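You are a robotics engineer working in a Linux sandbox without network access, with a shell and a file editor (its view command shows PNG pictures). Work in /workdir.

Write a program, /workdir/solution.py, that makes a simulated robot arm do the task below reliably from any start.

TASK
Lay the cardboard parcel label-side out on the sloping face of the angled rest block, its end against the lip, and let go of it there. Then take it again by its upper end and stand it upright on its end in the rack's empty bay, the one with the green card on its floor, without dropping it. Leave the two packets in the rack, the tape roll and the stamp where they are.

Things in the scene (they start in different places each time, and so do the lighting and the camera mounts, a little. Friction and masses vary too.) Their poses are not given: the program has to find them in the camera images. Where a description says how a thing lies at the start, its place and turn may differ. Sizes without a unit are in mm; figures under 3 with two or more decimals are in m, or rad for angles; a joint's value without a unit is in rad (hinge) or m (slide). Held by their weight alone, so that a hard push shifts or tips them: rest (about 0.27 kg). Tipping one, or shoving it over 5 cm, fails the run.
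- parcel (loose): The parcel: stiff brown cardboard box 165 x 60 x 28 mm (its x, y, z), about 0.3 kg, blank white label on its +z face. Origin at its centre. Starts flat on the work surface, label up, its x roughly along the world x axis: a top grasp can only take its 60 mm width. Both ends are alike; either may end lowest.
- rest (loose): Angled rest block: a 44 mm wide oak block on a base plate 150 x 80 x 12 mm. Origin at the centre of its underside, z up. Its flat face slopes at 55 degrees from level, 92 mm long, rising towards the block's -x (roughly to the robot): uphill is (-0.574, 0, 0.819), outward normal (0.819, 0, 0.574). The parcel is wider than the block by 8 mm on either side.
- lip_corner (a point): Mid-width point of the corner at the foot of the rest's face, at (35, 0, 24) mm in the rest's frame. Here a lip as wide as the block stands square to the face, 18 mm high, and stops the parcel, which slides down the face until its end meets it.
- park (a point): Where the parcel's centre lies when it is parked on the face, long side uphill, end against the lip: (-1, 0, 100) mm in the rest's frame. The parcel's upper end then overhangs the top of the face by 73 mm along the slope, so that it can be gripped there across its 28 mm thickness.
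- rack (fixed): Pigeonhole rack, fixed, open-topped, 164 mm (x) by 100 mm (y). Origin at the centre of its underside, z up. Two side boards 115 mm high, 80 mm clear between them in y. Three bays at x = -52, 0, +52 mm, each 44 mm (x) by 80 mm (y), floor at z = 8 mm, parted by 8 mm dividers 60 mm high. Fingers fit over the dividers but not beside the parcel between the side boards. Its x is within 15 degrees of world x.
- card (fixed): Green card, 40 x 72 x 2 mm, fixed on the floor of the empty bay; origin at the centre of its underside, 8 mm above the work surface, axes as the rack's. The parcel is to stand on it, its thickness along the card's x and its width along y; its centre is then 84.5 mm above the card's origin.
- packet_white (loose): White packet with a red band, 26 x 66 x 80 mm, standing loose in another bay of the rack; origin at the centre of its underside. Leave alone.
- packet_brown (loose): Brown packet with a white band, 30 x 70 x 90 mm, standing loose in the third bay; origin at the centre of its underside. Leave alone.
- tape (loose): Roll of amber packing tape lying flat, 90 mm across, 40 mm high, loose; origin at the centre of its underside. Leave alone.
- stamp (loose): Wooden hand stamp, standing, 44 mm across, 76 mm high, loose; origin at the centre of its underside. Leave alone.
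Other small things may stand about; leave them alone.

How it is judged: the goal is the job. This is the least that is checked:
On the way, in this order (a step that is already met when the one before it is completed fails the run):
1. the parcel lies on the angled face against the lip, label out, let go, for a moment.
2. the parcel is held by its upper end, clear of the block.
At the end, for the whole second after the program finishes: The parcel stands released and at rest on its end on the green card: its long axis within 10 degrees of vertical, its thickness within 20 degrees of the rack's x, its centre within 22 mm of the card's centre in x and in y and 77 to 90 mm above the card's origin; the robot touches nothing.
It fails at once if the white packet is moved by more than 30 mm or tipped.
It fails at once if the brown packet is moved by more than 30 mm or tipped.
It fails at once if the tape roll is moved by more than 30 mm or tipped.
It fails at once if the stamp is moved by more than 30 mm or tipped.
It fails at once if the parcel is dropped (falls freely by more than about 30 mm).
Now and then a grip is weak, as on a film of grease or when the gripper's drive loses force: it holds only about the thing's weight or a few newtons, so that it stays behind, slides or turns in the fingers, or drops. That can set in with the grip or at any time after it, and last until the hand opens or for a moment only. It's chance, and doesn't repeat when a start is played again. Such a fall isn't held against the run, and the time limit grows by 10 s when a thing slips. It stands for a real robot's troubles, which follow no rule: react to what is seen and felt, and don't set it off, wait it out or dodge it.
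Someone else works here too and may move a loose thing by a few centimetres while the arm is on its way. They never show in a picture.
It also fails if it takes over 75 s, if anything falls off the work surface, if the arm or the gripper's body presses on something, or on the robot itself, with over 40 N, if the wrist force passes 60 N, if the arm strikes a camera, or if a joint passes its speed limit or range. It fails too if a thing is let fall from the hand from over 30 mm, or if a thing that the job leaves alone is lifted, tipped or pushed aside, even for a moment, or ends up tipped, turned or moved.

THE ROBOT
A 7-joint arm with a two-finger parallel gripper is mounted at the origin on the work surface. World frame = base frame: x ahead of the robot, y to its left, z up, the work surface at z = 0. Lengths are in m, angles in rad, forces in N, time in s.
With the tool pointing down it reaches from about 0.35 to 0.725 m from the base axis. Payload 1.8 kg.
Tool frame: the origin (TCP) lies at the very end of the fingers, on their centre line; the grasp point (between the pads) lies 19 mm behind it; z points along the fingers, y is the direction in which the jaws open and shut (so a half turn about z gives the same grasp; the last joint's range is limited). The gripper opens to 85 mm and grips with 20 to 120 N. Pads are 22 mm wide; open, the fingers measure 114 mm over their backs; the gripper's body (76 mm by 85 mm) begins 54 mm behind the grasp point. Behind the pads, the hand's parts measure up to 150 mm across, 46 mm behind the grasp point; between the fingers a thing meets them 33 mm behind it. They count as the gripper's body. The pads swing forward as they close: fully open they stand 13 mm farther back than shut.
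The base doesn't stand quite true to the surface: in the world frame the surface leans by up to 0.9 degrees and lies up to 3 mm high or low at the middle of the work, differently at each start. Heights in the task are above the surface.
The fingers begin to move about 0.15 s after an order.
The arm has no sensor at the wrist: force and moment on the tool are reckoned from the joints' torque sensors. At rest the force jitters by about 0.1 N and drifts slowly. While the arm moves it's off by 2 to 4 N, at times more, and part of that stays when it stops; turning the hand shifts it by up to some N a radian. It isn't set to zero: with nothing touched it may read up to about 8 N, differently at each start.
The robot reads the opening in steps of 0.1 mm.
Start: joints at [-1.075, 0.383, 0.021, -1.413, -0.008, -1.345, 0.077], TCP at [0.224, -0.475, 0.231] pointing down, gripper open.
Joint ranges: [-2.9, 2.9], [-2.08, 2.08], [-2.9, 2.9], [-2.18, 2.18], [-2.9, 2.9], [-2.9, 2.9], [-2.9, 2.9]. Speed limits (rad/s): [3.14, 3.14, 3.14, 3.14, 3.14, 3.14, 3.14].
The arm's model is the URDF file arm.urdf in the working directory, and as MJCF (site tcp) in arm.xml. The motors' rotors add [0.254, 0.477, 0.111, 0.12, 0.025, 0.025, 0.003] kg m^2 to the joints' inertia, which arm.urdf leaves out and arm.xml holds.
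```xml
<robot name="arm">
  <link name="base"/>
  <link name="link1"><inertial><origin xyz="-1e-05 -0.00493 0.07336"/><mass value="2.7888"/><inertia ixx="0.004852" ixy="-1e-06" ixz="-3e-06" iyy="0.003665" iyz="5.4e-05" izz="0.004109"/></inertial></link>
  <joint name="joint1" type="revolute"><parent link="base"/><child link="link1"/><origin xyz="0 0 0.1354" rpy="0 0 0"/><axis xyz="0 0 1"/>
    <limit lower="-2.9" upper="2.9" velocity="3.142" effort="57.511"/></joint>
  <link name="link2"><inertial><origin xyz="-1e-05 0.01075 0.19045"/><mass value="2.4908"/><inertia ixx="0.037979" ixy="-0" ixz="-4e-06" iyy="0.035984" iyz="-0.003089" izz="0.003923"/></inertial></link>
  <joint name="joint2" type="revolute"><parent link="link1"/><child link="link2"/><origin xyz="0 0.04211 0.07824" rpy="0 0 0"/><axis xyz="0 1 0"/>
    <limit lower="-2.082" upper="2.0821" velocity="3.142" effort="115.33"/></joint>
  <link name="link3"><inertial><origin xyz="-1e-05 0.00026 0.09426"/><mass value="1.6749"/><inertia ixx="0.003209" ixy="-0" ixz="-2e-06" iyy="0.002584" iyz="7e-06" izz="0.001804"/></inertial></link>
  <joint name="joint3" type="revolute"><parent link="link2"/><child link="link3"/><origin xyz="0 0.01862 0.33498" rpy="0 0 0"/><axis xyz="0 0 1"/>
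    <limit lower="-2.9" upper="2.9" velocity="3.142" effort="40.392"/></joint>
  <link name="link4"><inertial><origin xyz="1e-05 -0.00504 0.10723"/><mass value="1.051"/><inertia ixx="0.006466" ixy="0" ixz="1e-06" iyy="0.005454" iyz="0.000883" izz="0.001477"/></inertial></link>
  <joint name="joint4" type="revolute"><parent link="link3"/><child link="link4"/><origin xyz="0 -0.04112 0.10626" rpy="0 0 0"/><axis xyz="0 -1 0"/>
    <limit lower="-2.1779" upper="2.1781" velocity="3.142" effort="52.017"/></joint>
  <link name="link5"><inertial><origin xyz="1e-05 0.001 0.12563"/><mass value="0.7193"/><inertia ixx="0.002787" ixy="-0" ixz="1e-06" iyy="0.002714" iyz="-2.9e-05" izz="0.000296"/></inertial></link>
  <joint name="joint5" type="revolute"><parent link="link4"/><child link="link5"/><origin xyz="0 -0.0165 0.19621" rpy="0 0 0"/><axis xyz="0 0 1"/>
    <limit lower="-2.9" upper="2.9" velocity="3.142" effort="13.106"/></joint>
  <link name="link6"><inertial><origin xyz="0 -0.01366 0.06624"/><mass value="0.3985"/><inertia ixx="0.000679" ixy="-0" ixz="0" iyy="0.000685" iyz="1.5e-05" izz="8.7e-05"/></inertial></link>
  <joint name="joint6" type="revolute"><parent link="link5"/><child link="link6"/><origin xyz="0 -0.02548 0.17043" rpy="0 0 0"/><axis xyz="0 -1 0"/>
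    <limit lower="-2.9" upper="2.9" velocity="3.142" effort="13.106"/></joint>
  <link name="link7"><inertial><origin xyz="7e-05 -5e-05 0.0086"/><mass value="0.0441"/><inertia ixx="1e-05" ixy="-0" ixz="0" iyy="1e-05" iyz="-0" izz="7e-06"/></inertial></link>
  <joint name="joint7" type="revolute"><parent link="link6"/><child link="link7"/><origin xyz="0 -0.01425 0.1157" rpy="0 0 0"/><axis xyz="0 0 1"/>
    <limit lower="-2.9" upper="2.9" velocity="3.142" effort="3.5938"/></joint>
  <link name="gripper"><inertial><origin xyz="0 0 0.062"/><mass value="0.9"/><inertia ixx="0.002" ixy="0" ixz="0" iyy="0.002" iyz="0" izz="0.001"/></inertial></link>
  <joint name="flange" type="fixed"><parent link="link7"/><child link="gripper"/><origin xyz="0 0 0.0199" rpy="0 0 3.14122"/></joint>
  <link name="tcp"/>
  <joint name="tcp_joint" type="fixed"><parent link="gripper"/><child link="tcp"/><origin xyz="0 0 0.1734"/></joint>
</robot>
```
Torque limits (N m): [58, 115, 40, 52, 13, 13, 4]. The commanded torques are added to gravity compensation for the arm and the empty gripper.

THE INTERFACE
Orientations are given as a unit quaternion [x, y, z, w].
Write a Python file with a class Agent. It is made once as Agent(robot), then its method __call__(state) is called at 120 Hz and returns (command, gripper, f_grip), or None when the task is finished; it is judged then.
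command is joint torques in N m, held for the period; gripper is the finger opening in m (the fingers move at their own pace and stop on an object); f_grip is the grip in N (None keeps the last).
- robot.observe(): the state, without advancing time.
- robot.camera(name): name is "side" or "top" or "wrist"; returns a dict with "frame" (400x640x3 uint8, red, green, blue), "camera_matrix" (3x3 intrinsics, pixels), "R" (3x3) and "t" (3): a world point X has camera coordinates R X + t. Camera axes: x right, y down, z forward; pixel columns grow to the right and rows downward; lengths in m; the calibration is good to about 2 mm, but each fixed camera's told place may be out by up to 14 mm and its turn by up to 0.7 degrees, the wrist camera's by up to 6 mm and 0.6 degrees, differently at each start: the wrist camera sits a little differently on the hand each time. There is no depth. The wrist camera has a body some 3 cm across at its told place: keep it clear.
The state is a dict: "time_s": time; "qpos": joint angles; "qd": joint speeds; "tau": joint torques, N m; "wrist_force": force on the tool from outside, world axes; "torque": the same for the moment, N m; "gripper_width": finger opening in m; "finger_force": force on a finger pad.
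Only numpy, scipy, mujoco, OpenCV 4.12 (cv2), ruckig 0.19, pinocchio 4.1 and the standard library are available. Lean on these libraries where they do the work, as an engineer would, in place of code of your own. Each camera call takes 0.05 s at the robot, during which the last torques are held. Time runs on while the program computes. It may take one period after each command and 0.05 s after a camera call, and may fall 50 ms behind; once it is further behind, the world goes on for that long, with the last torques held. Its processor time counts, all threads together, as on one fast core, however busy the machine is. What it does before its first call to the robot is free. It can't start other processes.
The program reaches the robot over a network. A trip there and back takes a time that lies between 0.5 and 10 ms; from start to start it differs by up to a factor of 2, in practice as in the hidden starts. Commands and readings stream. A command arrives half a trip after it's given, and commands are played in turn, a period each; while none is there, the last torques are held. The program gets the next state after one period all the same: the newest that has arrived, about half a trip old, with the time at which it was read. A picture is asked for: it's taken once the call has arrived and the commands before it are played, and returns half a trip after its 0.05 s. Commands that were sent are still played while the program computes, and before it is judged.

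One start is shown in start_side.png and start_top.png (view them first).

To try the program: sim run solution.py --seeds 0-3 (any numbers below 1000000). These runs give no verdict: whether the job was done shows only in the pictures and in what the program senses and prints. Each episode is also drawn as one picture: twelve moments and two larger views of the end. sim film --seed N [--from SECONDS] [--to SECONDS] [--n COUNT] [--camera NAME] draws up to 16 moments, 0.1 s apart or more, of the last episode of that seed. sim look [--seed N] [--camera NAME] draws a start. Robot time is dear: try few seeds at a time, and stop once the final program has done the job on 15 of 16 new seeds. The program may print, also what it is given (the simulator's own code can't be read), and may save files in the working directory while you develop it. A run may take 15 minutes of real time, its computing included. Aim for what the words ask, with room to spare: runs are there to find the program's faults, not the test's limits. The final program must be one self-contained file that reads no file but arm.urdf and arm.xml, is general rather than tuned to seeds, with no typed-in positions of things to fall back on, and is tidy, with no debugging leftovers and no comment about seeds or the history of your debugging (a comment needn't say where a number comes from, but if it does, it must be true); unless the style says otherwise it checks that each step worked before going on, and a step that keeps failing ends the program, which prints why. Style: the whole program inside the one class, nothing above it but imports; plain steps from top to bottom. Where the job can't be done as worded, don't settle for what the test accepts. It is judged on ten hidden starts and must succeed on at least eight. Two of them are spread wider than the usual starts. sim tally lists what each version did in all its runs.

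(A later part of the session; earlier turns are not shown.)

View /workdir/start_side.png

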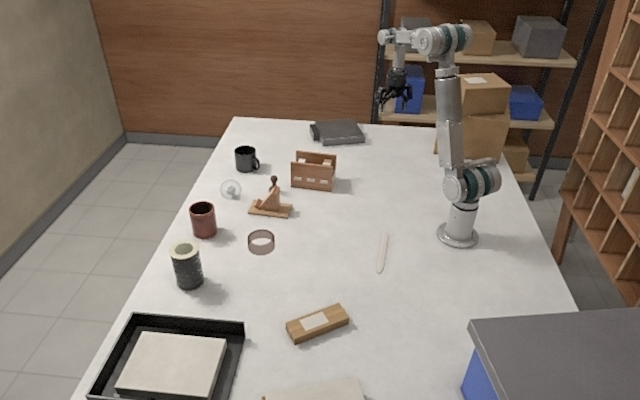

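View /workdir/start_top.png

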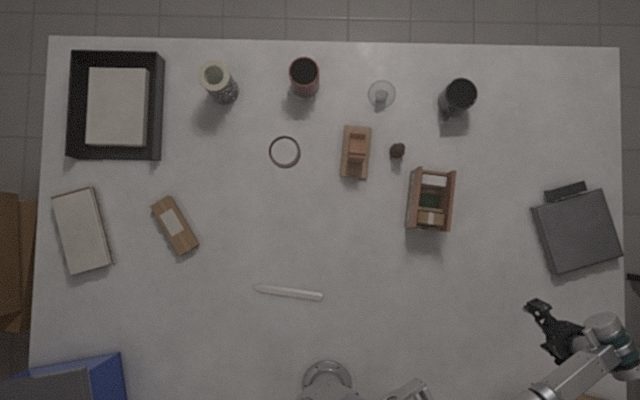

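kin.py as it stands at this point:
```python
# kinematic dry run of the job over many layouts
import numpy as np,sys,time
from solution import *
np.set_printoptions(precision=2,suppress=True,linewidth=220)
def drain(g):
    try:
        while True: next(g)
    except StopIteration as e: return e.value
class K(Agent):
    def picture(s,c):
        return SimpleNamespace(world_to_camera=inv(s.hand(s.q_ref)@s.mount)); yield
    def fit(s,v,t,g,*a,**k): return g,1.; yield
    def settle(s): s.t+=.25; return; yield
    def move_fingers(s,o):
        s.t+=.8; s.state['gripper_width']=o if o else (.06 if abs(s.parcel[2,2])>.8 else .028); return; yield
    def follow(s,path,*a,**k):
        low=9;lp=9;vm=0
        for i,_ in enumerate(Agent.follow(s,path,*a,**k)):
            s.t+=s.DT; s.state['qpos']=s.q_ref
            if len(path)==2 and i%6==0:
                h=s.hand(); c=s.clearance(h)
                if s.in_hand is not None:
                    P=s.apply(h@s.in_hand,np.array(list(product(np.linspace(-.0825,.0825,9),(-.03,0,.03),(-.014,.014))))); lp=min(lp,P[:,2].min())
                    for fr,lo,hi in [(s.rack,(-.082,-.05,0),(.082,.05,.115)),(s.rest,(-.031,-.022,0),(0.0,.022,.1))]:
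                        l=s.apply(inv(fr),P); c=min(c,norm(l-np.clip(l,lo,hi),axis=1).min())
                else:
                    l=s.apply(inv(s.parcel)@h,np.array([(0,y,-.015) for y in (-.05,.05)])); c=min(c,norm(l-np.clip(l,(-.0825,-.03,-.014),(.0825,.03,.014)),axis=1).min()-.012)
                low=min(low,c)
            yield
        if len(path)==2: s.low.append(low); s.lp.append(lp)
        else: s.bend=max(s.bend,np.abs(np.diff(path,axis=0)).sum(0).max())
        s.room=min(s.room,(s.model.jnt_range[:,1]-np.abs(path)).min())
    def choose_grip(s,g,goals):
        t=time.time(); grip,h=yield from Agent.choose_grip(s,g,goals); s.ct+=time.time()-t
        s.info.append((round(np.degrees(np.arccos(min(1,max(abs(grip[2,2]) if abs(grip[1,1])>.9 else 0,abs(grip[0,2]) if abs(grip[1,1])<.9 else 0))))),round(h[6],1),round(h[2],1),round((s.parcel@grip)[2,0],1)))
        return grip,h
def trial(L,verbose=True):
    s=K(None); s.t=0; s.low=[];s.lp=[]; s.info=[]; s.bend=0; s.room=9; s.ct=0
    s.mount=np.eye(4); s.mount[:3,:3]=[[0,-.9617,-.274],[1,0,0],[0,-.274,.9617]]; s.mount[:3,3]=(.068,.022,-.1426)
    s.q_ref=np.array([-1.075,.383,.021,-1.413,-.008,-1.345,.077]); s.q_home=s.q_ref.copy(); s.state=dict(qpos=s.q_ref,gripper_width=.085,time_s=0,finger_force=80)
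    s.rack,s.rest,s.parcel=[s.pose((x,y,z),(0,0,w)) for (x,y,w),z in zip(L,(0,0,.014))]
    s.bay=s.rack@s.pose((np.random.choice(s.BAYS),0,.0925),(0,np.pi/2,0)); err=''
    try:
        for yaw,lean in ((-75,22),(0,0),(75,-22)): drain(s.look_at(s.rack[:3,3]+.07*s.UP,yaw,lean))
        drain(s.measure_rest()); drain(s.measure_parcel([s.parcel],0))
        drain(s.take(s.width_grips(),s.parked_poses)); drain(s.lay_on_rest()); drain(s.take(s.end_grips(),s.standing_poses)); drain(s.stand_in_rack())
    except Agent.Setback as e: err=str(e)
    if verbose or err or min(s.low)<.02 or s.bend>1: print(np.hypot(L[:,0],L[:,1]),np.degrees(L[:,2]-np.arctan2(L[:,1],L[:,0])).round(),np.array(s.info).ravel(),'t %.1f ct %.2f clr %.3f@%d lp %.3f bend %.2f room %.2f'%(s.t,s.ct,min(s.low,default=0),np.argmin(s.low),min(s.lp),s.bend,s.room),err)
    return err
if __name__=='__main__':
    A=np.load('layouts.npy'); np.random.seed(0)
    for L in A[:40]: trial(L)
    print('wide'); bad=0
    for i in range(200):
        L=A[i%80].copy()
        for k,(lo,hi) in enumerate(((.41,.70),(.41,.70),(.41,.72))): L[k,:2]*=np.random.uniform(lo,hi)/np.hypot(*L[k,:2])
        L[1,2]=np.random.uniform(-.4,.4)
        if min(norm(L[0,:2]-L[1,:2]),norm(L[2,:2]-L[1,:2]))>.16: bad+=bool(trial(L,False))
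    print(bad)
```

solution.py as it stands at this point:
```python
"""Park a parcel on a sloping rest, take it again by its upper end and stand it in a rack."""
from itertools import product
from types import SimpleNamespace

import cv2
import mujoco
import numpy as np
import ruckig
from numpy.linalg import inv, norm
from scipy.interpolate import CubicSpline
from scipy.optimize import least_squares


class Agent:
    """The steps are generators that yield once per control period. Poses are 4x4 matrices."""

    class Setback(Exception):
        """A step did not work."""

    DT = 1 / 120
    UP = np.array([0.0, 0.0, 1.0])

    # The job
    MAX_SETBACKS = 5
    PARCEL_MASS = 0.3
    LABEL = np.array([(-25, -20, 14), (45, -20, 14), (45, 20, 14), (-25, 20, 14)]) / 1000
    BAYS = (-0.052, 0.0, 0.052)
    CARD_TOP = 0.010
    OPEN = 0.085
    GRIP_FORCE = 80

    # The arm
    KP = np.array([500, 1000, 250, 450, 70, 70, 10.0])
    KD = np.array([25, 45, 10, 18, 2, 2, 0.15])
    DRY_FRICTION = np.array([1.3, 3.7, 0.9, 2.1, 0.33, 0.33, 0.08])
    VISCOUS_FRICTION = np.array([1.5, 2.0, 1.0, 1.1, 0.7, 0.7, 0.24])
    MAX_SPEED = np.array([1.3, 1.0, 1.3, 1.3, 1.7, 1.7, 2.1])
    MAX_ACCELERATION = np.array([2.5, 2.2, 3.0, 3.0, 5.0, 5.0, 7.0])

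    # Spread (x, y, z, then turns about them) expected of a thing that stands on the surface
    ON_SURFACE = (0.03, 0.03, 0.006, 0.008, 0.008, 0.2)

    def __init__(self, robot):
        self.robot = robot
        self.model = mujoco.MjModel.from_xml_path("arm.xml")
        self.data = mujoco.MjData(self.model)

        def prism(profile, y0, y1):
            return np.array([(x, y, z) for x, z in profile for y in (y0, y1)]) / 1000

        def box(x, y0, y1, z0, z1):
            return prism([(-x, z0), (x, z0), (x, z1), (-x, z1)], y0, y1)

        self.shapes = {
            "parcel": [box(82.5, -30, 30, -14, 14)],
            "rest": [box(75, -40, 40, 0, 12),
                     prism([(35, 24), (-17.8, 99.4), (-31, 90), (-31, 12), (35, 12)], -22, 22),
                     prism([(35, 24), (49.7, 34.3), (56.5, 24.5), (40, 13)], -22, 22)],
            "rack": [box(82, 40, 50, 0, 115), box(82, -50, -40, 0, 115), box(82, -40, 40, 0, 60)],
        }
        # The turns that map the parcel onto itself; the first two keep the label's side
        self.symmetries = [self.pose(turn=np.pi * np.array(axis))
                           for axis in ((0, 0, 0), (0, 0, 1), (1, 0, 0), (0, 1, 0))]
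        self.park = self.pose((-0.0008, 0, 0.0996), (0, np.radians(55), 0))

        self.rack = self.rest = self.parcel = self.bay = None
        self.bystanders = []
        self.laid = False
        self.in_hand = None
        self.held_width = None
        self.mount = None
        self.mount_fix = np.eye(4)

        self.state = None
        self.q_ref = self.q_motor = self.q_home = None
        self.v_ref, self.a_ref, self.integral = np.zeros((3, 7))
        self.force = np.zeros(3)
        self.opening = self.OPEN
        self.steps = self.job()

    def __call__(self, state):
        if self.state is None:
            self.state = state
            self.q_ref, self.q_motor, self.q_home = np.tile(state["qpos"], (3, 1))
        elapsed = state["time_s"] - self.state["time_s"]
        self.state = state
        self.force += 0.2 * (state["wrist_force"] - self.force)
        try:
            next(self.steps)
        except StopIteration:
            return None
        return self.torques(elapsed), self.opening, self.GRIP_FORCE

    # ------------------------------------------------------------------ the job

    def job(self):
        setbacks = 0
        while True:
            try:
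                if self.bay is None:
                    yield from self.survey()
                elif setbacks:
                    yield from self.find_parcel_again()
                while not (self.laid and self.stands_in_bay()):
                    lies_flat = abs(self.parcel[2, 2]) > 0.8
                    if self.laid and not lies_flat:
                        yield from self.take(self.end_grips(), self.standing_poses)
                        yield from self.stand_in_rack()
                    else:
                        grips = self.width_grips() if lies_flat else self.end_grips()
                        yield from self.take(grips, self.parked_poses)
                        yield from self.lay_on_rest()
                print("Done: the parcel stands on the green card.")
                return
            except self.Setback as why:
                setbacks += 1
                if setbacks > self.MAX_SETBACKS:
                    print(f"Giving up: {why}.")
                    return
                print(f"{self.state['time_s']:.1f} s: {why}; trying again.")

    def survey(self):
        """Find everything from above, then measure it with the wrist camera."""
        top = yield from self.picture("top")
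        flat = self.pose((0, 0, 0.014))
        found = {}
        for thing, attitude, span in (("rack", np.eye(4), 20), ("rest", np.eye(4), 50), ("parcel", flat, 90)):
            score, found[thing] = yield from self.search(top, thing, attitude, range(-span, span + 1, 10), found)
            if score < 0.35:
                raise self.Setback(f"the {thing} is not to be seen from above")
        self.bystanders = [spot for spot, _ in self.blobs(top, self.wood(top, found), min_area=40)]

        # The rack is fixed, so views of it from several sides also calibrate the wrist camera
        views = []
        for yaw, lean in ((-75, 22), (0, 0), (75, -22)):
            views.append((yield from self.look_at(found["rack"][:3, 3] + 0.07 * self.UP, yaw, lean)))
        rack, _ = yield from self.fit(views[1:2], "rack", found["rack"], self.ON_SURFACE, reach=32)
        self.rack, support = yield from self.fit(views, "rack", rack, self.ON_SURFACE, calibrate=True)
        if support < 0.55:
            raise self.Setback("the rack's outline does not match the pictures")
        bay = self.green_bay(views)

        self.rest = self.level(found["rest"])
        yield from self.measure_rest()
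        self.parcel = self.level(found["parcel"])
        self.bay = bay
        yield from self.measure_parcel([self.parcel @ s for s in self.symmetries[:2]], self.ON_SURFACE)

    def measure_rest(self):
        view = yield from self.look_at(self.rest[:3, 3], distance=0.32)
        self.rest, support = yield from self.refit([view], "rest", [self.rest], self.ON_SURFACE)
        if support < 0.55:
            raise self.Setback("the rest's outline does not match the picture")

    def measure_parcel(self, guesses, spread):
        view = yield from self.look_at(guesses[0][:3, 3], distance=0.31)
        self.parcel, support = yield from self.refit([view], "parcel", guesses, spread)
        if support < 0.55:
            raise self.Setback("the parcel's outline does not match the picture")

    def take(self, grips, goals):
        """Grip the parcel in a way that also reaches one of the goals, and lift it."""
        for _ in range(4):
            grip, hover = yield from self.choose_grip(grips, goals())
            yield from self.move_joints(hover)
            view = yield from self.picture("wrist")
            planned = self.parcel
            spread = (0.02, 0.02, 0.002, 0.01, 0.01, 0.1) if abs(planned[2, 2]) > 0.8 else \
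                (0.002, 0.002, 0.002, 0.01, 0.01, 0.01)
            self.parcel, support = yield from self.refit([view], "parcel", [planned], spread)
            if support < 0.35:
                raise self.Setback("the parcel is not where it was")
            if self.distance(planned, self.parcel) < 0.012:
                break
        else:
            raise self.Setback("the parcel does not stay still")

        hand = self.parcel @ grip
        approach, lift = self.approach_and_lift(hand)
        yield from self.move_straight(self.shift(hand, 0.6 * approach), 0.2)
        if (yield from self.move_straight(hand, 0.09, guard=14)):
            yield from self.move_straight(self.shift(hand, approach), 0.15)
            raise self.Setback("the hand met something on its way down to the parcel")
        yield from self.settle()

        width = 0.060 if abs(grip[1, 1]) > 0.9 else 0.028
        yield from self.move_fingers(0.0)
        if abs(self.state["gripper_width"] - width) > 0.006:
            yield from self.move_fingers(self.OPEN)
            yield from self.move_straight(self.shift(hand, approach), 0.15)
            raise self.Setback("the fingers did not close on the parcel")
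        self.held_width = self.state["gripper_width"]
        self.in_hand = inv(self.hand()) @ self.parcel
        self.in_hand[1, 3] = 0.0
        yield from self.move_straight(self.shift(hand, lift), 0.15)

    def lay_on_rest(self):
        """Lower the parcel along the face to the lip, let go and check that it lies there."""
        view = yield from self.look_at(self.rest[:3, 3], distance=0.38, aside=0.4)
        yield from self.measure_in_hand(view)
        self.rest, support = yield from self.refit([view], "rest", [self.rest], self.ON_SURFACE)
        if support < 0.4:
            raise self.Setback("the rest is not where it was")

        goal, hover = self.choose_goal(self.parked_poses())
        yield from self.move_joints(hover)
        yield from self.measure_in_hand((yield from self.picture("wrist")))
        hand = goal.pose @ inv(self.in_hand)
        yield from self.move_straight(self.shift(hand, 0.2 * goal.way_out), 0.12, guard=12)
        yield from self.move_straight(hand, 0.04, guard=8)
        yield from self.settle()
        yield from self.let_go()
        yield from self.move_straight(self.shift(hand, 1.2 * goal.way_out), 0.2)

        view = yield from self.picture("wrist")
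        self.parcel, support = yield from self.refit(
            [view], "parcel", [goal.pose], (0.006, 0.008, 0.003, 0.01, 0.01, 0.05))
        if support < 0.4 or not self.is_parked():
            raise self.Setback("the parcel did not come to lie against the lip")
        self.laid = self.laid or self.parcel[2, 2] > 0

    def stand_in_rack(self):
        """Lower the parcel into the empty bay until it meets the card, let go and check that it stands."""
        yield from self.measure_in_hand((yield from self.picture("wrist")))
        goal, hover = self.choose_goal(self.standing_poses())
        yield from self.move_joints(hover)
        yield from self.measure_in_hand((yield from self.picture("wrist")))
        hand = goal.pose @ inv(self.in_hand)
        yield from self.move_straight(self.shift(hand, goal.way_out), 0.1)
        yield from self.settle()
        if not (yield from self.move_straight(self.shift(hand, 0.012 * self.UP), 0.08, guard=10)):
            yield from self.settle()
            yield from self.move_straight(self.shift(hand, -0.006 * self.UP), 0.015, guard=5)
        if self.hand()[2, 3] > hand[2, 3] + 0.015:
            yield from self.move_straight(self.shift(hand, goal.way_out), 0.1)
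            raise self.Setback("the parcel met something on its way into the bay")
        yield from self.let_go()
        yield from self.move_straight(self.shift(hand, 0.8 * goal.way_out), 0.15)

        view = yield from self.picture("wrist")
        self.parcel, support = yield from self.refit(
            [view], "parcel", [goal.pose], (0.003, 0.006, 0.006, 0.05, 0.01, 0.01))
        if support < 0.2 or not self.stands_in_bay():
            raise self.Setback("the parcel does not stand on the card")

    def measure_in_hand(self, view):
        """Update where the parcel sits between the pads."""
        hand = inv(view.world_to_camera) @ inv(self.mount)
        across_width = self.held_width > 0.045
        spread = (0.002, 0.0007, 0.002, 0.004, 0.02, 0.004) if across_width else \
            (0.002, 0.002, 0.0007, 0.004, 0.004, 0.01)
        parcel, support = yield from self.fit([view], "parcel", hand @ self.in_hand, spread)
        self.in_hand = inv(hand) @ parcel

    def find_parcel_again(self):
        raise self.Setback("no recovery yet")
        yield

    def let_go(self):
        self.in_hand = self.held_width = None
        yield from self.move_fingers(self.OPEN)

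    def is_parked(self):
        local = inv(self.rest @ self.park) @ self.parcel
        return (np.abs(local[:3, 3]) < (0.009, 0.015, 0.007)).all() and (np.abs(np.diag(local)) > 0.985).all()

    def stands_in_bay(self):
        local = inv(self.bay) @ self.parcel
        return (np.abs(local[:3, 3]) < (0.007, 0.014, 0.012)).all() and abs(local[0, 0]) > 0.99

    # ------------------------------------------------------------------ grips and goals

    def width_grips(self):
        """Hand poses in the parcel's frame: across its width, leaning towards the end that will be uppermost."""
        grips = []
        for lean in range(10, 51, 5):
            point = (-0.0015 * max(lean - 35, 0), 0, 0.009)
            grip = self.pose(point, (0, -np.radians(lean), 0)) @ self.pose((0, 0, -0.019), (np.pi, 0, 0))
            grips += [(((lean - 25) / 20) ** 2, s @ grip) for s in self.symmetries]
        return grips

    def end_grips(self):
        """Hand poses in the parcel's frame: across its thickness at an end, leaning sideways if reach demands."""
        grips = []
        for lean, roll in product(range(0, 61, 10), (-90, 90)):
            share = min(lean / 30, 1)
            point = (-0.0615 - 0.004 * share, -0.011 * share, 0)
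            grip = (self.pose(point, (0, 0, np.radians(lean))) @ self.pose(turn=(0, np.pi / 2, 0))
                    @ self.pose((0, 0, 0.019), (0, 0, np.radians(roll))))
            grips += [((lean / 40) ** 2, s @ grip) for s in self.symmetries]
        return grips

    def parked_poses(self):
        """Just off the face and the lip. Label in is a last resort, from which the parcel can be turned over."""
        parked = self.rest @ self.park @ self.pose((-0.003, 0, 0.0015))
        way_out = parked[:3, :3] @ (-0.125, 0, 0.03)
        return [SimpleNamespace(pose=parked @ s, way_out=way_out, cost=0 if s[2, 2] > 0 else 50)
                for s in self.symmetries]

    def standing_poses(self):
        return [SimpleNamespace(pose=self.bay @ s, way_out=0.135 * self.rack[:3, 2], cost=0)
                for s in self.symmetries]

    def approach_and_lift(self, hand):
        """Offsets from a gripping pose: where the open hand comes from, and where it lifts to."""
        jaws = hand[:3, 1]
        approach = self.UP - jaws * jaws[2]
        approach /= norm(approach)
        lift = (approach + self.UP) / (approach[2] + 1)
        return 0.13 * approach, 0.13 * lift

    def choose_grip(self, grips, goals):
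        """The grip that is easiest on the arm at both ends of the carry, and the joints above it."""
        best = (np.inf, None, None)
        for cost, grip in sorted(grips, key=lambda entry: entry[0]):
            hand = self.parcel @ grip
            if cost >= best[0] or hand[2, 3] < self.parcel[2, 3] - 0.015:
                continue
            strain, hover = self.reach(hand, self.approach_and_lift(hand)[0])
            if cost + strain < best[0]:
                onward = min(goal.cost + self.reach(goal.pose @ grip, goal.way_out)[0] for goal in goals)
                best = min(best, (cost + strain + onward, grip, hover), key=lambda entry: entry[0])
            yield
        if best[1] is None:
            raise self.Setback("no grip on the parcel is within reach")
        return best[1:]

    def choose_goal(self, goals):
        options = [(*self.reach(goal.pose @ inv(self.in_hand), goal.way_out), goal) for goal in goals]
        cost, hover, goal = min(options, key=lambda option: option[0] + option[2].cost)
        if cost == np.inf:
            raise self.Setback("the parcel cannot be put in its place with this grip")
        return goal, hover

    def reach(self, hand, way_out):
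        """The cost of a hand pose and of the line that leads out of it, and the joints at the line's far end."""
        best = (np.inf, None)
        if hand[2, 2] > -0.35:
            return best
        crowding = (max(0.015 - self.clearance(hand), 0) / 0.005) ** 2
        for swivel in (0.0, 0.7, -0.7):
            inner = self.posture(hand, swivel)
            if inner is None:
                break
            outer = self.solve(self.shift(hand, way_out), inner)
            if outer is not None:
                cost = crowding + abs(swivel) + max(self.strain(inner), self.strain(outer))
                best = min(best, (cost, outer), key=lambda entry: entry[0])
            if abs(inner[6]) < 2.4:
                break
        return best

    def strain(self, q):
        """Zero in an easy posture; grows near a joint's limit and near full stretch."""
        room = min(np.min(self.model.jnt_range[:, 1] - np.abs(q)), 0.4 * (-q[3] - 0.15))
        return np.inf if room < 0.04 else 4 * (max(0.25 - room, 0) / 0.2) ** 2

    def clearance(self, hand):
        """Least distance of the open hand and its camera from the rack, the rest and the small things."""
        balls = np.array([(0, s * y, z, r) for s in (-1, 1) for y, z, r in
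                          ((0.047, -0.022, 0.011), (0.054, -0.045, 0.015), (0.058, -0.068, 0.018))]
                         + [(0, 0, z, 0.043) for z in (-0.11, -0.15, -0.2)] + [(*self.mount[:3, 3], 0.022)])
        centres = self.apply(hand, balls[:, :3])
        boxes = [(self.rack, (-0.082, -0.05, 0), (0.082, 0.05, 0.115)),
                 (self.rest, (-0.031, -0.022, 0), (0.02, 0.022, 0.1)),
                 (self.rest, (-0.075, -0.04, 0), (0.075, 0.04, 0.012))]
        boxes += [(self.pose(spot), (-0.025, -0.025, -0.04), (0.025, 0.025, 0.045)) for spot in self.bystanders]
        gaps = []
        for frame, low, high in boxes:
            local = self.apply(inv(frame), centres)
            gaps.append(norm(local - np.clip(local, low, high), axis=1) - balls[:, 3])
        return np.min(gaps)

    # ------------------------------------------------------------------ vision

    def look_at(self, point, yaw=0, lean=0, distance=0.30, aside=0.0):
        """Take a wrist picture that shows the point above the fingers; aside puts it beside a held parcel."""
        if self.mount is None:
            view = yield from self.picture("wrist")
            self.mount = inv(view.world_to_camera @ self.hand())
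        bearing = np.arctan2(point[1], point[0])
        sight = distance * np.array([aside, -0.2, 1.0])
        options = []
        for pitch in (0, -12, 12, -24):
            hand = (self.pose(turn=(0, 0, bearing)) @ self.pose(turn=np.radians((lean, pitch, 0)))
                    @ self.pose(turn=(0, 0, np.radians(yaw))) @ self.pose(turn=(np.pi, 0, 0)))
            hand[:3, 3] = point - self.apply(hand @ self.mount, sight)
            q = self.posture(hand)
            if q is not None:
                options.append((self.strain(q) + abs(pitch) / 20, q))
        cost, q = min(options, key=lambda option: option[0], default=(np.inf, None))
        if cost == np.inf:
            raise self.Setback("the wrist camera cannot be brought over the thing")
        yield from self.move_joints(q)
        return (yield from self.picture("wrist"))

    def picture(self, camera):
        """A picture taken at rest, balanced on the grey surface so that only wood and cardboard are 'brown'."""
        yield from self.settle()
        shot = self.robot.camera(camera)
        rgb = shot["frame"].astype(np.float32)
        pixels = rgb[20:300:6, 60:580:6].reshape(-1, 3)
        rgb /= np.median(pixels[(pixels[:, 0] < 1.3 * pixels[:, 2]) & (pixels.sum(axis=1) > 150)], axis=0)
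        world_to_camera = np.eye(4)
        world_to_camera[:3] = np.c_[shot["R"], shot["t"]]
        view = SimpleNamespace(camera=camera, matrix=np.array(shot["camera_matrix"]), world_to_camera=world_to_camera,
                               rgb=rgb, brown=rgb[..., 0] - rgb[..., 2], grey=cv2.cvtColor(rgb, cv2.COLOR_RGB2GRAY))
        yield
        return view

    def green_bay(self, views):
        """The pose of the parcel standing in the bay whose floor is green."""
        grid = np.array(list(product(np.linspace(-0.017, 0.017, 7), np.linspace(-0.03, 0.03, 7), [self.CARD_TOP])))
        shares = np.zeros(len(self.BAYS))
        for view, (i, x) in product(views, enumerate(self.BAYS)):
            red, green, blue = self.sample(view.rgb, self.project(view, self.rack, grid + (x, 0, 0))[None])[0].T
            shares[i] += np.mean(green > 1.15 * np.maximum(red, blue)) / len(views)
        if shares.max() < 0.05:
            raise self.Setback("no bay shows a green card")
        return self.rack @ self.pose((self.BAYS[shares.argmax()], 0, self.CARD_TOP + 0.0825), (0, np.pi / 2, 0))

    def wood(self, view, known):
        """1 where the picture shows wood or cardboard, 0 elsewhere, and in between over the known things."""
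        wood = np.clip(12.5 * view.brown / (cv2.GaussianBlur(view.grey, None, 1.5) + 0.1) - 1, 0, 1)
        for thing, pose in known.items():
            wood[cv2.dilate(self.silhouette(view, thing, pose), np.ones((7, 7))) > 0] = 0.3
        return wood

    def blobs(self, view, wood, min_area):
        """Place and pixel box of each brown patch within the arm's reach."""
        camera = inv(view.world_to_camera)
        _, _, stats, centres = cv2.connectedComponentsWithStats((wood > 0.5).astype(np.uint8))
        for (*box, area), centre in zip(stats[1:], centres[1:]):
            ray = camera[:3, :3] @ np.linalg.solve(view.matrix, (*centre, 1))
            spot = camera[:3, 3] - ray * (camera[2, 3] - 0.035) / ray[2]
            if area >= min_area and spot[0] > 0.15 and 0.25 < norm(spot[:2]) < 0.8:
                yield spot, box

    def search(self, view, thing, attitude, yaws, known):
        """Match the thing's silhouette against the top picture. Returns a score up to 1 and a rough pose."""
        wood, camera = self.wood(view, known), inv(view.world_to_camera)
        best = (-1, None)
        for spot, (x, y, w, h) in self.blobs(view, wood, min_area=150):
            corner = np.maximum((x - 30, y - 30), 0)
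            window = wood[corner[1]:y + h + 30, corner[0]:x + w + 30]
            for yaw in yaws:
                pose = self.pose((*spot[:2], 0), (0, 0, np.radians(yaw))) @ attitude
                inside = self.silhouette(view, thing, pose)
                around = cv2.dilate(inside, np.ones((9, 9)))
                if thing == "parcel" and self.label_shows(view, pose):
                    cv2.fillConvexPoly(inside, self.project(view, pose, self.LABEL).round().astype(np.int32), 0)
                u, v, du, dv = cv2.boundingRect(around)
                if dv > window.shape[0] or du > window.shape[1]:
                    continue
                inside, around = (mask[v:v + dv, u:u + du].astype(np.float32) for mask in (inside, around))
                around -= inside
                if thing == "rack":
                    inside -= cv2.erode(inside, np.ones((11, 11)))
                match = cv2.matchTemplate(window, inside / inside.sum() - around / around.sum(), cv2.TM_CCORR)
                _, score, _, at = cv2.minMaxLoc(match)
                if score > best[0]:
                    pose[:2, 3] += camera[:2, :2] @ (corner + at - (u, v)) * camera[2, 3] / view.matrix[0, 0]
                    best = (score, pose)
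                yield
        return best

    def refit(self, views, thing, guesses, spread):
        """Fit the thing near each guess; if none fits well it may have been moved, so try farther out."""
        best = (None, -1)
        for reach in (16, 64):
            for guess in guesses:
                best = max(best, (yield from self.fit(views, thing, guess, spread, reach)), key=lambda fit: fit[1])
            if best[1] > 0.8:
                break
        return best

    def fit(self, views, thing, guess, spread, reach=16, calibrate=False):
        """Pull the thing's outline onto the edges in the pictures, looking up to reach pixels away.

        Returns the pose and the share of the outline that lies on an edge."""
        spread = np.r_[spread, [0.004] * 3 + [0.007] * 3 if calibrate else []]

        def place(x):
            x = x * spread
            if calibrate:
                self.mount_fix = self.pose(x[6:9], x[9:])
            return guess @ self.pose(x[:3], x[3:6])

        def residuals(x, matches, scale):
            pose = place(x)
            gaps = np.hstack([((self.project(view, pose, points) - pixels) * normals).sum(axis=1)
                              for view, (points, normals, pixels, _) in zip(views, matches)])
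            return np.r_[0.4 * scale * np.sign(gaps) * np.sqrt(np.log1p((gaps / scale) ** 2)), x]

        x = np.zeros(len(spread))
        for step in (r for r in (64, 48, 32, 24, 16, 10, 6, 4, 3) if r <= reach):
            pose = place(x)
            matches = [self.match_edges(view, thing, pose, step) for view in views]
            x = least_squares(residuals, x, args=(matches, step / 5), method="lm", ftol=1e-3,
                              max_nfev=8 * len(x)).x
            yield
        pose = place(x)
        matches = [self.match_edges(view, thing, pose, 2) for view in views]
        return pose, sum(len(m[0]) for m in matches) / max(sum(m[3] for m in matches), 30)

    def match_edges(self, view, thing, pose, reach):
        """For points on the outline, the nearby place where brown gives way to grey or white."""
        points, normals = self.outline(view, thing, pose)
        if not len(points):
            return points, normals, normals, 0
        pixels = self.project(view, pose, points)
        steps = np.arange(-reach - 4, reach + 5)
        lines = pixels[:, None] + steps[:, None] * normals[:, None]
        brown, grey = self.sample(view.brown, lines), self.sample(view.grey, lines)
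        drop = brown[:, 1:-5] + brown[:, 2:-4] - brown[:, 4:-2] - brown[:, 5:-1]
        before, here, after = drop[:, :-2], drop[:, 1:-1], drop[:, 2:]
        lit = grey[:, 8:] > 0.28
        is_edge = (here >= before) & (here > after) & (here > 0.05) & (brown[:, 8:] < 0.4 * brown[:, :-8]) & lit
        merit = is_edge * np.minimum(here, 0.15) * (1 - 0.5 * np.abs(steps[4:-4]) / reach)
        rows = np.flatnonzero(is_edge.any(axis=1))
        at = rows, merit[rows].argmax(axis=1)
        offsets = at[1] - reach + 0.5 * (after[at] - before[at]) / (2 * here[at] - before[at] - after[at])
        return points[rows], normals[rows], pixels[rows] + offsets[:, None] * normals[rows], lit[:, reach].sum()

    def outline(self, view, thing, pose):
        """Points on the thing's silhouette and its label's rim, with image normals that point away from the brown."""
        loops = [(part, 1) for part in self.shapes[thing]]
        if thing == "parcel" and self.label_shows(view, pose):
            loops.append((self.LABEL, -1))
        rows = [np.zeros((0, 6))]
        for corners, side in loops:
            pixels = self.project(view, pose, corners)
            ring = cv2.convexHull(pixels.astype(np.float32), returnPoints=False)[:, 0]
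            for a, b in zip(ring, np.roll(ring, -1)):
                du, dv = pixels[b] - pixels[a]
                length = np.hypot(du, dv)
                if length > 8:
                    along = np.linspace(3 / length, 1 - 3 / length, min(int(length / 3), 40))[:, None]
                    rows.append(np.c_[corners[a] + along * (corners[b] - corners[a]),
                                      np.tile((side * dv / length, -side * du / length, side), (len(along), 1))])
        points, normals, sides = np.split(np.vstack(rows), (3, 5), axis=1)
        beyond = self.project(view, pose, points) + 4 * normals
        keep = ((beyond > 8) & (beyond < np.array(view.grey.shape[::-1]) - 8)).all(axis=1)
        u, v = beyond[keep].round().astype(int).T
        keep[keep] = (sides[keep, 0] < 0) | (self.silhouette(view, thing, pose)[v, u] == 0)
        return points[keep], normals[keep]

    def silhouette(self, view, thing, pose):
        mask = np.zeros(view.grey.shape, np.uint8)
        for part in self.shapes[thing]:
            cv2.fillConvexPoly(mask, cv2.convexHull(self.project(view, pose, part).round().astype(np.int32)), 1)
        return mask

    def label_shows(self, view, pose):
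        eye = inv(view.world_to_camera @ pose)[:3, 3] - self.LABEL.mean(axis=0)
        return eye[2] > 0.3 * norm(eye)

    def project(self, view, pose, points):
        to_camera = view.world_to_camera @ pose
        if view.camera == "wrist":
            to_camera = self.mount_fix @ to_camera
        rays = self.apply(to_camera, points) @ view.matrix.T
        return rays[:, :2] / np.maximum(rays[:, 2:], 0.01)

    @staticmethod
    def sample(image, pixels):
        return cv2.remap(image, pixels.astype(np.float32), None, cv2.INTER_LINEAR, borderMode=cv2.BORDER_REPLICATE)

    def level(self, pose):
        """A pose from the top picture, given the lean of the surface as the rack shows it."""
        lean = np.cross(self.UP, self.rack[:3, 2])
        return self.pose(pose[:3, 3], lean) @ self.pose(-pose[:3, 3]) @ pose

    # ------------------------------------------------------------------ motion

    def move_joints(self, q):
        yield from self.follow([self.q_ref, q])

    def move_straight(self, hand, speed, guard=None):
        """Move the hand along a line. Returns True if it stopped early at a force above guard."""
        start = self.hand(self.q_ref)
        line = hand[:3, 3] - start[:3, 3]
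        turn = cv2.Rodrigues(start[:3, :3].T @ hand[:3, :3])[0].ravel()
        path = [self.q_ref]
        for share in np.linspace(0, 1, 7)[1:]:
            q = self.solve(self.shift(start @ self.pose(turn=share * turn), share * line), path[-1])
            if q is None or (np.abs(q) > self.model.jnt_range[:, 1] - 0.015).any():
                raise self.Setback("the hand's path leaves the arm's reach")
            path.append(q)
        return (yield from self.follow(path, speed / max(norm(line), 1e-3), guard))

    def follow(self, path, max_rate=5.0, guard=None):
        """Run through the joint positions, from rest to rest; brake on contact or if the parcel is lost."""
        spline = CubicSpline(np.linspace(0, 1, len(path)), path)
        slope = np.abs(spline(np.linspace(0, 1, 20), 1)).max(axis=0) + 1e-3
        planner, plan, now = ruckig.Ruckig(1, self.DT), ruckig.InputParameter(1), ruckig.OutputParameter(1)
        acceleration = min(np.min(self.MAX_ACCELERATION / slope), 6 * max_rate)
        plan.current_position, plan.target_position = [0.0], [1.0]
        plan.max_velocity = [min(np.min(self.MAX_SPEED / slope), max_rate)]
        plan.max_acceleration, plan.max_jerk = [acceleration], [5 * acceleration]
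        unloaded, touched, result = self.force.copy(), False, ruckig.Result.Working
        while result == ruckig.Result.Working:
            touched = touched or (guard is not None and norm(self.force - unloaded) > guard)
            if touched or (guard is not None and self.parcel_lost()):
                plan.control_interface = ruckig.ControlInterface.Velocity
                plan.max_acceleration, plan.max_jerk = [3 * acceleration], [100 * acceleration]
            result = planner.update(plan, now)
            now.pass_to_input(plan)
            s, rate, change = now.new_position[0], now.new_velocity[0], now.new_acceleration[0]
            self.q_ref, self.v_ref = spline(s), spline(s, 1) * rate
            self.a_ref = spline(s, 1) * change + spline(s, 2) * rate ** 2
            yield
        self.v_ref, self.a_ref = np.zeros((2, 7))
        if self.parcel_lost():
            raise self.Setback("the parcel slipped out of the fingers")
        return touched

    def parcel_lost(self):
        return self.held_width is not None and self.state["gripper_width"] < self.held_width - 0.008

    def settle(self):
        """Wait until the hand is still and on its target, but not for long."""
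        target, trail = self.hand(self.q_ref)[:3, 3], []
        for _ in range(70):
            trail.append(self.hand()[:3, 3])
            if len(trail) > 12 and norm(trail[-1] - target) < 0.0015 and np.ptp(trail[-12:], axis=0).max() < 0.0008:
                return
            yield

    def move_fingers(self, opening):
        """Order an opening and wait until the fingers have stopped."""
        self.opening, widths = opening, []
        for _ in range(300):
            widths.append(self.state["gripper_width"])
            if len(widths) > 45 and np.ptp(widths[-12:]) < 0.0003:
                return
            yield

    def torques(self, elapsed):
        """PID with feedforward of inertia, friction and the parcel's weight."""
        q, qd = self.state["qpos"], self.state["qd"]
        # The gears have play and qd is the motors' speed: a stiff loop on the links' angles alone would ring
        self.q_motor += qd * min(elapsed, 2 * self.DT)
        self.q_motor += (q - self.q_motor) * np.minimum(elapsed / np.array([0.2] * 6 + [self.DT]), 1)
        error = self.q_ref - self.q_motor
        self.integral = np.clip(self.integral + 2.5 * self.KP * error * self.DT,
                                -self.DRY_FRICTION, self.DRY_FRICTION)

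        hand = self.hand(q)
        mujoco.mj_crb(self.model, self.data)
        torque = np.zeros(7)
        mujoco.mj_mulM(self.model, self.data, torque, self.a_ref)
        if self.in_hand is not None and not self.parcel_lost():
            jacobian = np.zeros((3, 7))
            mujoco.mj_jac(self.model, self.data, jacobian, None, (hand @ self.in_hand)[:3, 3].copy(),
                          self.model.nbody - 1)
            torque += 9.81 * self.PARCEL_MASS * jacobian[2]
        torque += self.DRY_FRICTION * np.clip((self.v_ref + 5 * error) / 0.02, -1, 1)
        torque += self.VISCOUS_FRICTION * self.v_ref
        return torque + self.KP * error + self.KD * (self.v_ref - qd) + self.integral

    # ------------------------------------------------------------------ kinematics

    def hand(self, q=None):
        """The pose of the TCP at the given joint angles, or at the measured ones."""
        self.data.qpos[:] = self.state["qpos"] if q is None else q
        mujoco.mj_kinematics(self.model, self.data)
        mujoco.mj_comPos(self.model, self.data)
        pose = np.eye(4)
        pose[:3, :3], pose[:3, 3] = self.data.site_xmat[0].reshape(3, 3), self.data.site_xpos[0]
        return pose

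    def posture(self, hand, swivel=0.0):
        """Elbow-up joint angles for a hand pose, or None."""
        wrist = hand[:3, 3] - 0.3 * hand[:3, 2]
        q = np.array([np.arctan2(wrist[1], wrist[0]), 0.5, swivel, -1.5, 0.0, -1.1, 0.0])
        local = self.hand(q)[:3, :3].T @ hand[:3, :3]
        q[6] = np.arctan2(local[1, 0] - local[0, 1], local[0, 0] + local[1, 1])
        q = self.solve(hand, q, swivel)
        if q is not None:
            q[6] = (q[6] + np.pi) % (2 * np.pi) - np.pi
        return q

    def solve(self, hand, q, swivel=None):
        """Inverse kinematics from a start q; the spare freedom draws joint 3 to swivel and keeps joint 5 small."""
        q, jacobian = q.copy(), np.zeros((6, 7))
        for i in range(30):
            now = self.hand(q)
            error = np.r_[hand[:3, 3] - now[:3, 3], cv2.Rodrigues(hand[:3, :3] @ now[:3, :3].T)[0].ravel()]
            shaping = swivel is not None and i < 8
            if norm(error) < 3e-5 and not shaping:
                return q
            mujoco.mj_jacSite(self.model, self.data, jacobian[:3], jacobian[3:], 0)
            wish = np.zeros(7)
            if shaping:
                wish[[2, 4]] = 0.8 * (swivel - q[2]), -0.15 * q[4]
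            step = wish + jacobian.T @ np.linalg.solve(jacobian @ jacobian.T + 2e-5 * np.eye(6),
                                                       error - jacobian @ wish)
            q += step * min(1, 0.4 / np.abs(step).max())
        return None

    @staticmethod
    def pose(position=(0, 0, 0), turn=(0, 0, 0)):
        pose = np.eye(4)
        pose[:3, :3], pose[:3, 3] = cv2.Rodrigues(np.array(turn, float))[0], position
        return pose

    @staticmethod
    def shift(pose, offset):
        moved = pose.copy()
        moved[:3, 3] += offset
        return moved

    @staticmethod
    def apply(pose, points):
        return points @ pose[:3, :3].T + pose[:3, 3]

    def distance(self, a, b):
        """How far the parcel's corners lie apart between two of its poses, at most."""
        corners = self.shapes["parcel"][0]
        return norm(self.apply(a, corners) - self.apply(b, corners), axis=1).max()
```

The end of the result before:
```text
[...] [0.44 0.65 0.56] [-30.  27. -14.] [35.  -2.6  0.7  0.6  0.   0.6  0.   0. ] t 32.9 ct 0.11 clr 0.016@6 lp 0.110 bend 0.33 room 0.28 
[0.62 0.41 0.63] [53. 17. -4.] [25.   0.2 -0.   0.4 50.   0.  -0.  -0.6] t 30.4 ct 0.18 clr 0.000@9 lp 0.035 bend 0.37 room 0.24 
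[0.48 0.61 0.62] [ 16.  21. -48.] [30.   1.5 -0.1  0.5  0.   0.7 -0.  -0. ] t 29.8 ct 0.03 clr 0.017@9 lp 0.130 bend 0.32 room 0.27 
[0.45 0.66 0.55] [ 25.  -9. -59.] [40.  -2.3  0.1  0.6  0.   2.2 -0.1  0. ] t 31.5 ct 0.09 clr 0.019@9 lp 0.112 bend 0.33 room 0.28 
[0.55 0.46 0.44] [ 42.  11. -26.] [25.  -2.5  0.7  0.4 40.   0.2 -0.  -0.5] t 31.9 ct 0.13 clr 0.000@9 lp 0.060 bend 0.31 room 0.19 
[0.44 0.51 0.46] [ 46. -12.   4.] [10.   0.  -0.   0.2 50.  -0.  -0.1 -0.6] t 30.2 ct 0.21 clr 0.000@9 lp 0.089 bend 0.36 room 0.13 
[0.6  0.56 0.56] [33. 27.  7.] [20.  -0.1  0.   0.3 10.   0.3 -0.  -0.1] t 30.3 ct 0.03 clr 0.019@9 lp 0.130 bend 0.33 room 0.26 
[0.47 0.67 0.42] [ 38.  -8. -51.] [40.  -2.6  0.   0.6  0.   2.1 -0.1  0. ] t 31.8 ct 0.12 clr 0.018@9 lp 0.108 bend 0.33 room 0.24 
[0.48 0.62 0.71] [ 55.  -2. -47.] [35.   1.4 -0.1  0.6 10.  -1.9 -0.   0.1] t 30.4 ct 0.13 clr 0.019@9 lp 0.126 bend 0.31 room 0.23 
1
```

```bash
cd /workdir; python3 - <<'E'
s=open('solution.py').read()
s=s.replace('''        yield from self.follow([self.q_ref, q])
''','''        """Move in joint space, arching upwards so that neither hand nor parcel dips on the way."""
        shares = np.linspace(0, 1, 9)
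        direct = self.q_ref + shares[:, None] * (q - self.q_ref)
        hands = [self.hand(between) for between in direct]
        low_points = [(0, y, 0) for y in (-0.055, 0.055)] if self.in_hand is None else \\
            self.apply(self.in_hand, self.shapes["parcel"][0])
        heights = np.array([self.apply(hand, np.array(low_points))[:, 2].min() for hand in hands])
        arch = np.sin(np.pi * shares)
        floor = min(heights[0], heights[-1], 0.21) + 0.015 * arch
        rise = np.max((floor - heights)[1:-1] / arch[1:-1])
        path = [self.solve(self.shift(hand, max(rise, 0) * share * self.UP), between)
                for hand, share, between in zip(hands, arch, direct)]
        if not all(self.allowed(between) for between in path):
            path = direct
        yield from self.follow(path)
''')
s=s.replace('''            if q is None or (np.abs(q) > self.model.jnt_range[:, 1] - 0.015).any():
''','''            if not self.allowed(q):
''')
s=s.replace('''    def posture(self''','''    def allowed(self, q):
        return q is not None and (np.abs(q) < self.model.jnt_range[:, 1] - 0.015).all()

    def posture(self''')
s=s.replace("product(range(0, 61, 10), (-90, 90))","product(range(0, 71, 10), (-90, 90))").replace("hand[2, 2] > -0.35","hand[2, 2] > -0.25")
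s=s.replace('''        options = [(*self.reach(goal.pose @ inv(self.in_hand), goal.way_out), goal) for goal in goals]
        cost, hover, goal = min(options, key=lambda option: option[0] + option[2].cost)
        if cost == np.inf:
            raise self.Setback("the parcel cannot be put in its place with this grip")
        return goal, hover
''','''        """The goal that is easiest to reach with the present grip, and the joints above it."""
        options = []
        for goal in goals:
            strain, hover = self.reach(goal.pose @ inv(self.in_hand), goal.way_out)
            if hover is not None:
                options.append((goal.cost + strain + 0.5 * norm(hover - self.q_ref), goal, hover))
        if not options:
            raise self.Setback("the parcel cannot be put in its place with this grip")
        return min(options, key=lambda option: option[0])[1:]
''')
open('solution.py','w').write(s)
k=open('kin.py').read().replace('len(path)==2','len(path)==9').replace('A[:40]: trial(L)','A: trial(L,False)').replace('min(s.low)<.02','min(s.low)<.017')
open('kin.py','w').write(k)
E
python3 kin.py
cat > hooks.py <<'E'

import pickle as _pk, time as _tm, os as _os
np.set_printoptions(precision=1,suppress=True,linewidth=200)
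class Agent(Agent):
    def __init__(s,robot):
        s.log=[]; s.fits=[]; s.shots=[]; s.fn=f'data/run{len(_os.listdir("data")):03d}_{_os.getpid()}.pk'; open(s.fn,'w')
        class R:
            def camera(_,n):
                c=robot.camera(n); s.shots.append((s.state['time_s'],n,c)); return c
        super().__init__(R()); print(s.fn)
    def __call__(s,st):
        try: r=super().__call__(st)
        except Exception:
            s.dump(); raise
        if r is None or (st['time_s']>74 and len(s.log)%120==0): s.dump()
        if r is not None: s.log.append(np.r_[st['time_s'],st['qpos'],st['qd'],s.q_ref,s.v_ref,r[0],st['wrist_force'],st['gripper_width'],st['finger_force'],(s.hand()-s.hand(s.q_ref))[:3,3],s.hand()[:3,3]])
        return r
    def dump(s): _pk.dump(dict(log=np.array(s.log),fits=s.fits,shots=s.shots,fix=s.mount_fix,mount=s.mount,rack=s.rack),open(s.fn,'wb'))
    def picture(s,c):
        v=yield from super().picture(c); v.id=len(s.shots)-1
        if c=='wrist' and s.bay is not None and EXTRA:
            s.robot.camera('side'); yield
        return v
    def fit(s,views,thing,guess,spread,reach=16,calibrate=False):
        T,sup=yield from super().fit(views,thing,guess,spread,reach,calibrate)
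        s.fits.append(([v.id for v in views],thing,guess,T,sup,spread,s.mount_fix)); d=inv(guess)@T
        if VERBOSE or sup<.7 or reach>32: print('%.1f'%s.state['time_s'],thing,'held' if s.in_hand is not None else '',reach,'sup %.2f'%sup,T[:3,3]*1000,'d',d[:3,3]*1000,np.degrees(cv2.Rodrigues(d[:3,:3])[0].ravel()),*((s.mount_fix[:3,3]*1000,np.degrees(cv2.Rodrigues(s.mount_fix[:3,:3])[0].ravel()),T[:3,2]*1000) if calibrate else ()))
        return T,sup
    def move_straight(s,hand,speed,guard=None):
        r=yield from super().move_straight(hand,speed,guard)
        if r: print('%.1f'%s.state['time_s'],'touch',guard,'at',(s.hand()-hand)[:3,3]*1000)
        return r
    def choose_grip(s,g,goals):
        grip,h=yield from super().choose_grip(g,goals); print('%.1f'%s.state['time_s'],'grip dir',grip[:3,2]*10,'q',h); return grip,h
VERBOSE=True; EXTRA=True
E
cat > go.sh <<'E'
cat solution.py hooks.py > dev.py; sim run dev.py --seeds $1
E
sh go.sh 0
```

```text
wide
[0.63 0.69 0.58] [46. -7.  4.] [] t 5.4 ct 0.00 clr 0.094@4 lp 9.000 bend 0.00 room 0.73 no grip on the parcel is within reach
1
seed 0: ran (36.62 s, 0.35 s of it while the program computed)
  peaks (forces smoothed over 0.04 s; joint_speed as a share of its limit): {'wrist_N': 5.02, 'joint_speed': 0.7}
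  printed:
    data/run001_7400.pk
    5.5 rack  32 sup 0.97 [ 471.1 -330.9   -0.7] d [-10.    1.1  -0.7] [-0.  -0.1 -3.3]
    5.5 rack  16 sup 0.95 [ 475.3 -332.    -0.5] d [ 4.1 -1.6  0.3] [ 0.5 -0.1 -0.1] [1.2 4.  1.3] [-0.1 -0.1 -0.1] [  -2.7   -8.4 1000. ]
    6.8 rest  16 sup 0.99 [520.3   3.5   3.7] d [-8.2 -4.2  3.7] [ 0.  -0.   3.4]
    8.3 parcel  16 sup 1.00 [465.2 428.7  21.6] d [-11.3  -7.6   7.6] [-0.  -0.   2.9]
    8.3 parcel  16 sup 0.79 [465.2 428.6  21.2] d [11.3  7.7  7.3] [ 0.  -0.   2.9]
    8.4 grip dir [ 4.2 -0.  -9.1] q [ 1.   0.6 -0.1 -1.5 -0.5 -0.9  1.4]
    9.7 parcel  16 sup 1.00 [464.  428.5  22. ] d [-1.1 -0.3  0.4] [-0.  -0.   0.1]
    15.4 parcel held 16 sup 1.01 [476.8 179.6 257.3] d [ 0.7 -0.9 -0. ] [0.  0.9 0.1]
    15.4 rest held 16 sup 1.00 [520.    2.9   1.6] d [-0.2 -0.6 -2.1] [ 0.  -0.2  0.2]
    17.1 parcel held 16 sup 0.85 [472.4  15.3 224.8] d [ 0.  -0.2  0.7] [-0.   0.6  0.1]
    21.3 parcel  16 sup 0.92 [516.    3.4 102.2] d [ 0.5  0.3 -3.3] [ 0.  -0.2 -0. ]
    21.5 grip dir [ 7.7 -6.4  0. ] q [ 0.8  0.3 -0.  -1.9 -0.8 -1.4 -0. ]
    23.1 parcel  16 sup 0.81 [515.5   4.  101. ] d [ 0.6  0.4 -1.2] [ 0.1  0.3 -0. ]
    27.3 parcel held 16 sup 0.40 [474.9  13.  233.2] d [-1.3 -0.8  0.5] [0.  0.  0.1]
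    29.4 parcel held 16 sup 0.41 [ 527.5 -326.9  226.7] d [ 0.1 -0.8  0. ] [ 0. -0.  0.]
    32.9 touch 5 at [ 0.9 -0.4  7.7]
    34.9 parcel  16 sup 0.36 [ 531.7 -326.2   92.4] d [-0.1 -0.   5.1] [-0.5  0.  -0. ]
    35.0 parcel  64 sup 0.33 [ 538.7 -325.3   92.4] d [-0.1  0.1 12.1] [0.5 0.  0. ]
    Done: the parcel stands on the green card.
seed 0 drawn, picture: /workdir/pics/film_2_0.png
1 run
```

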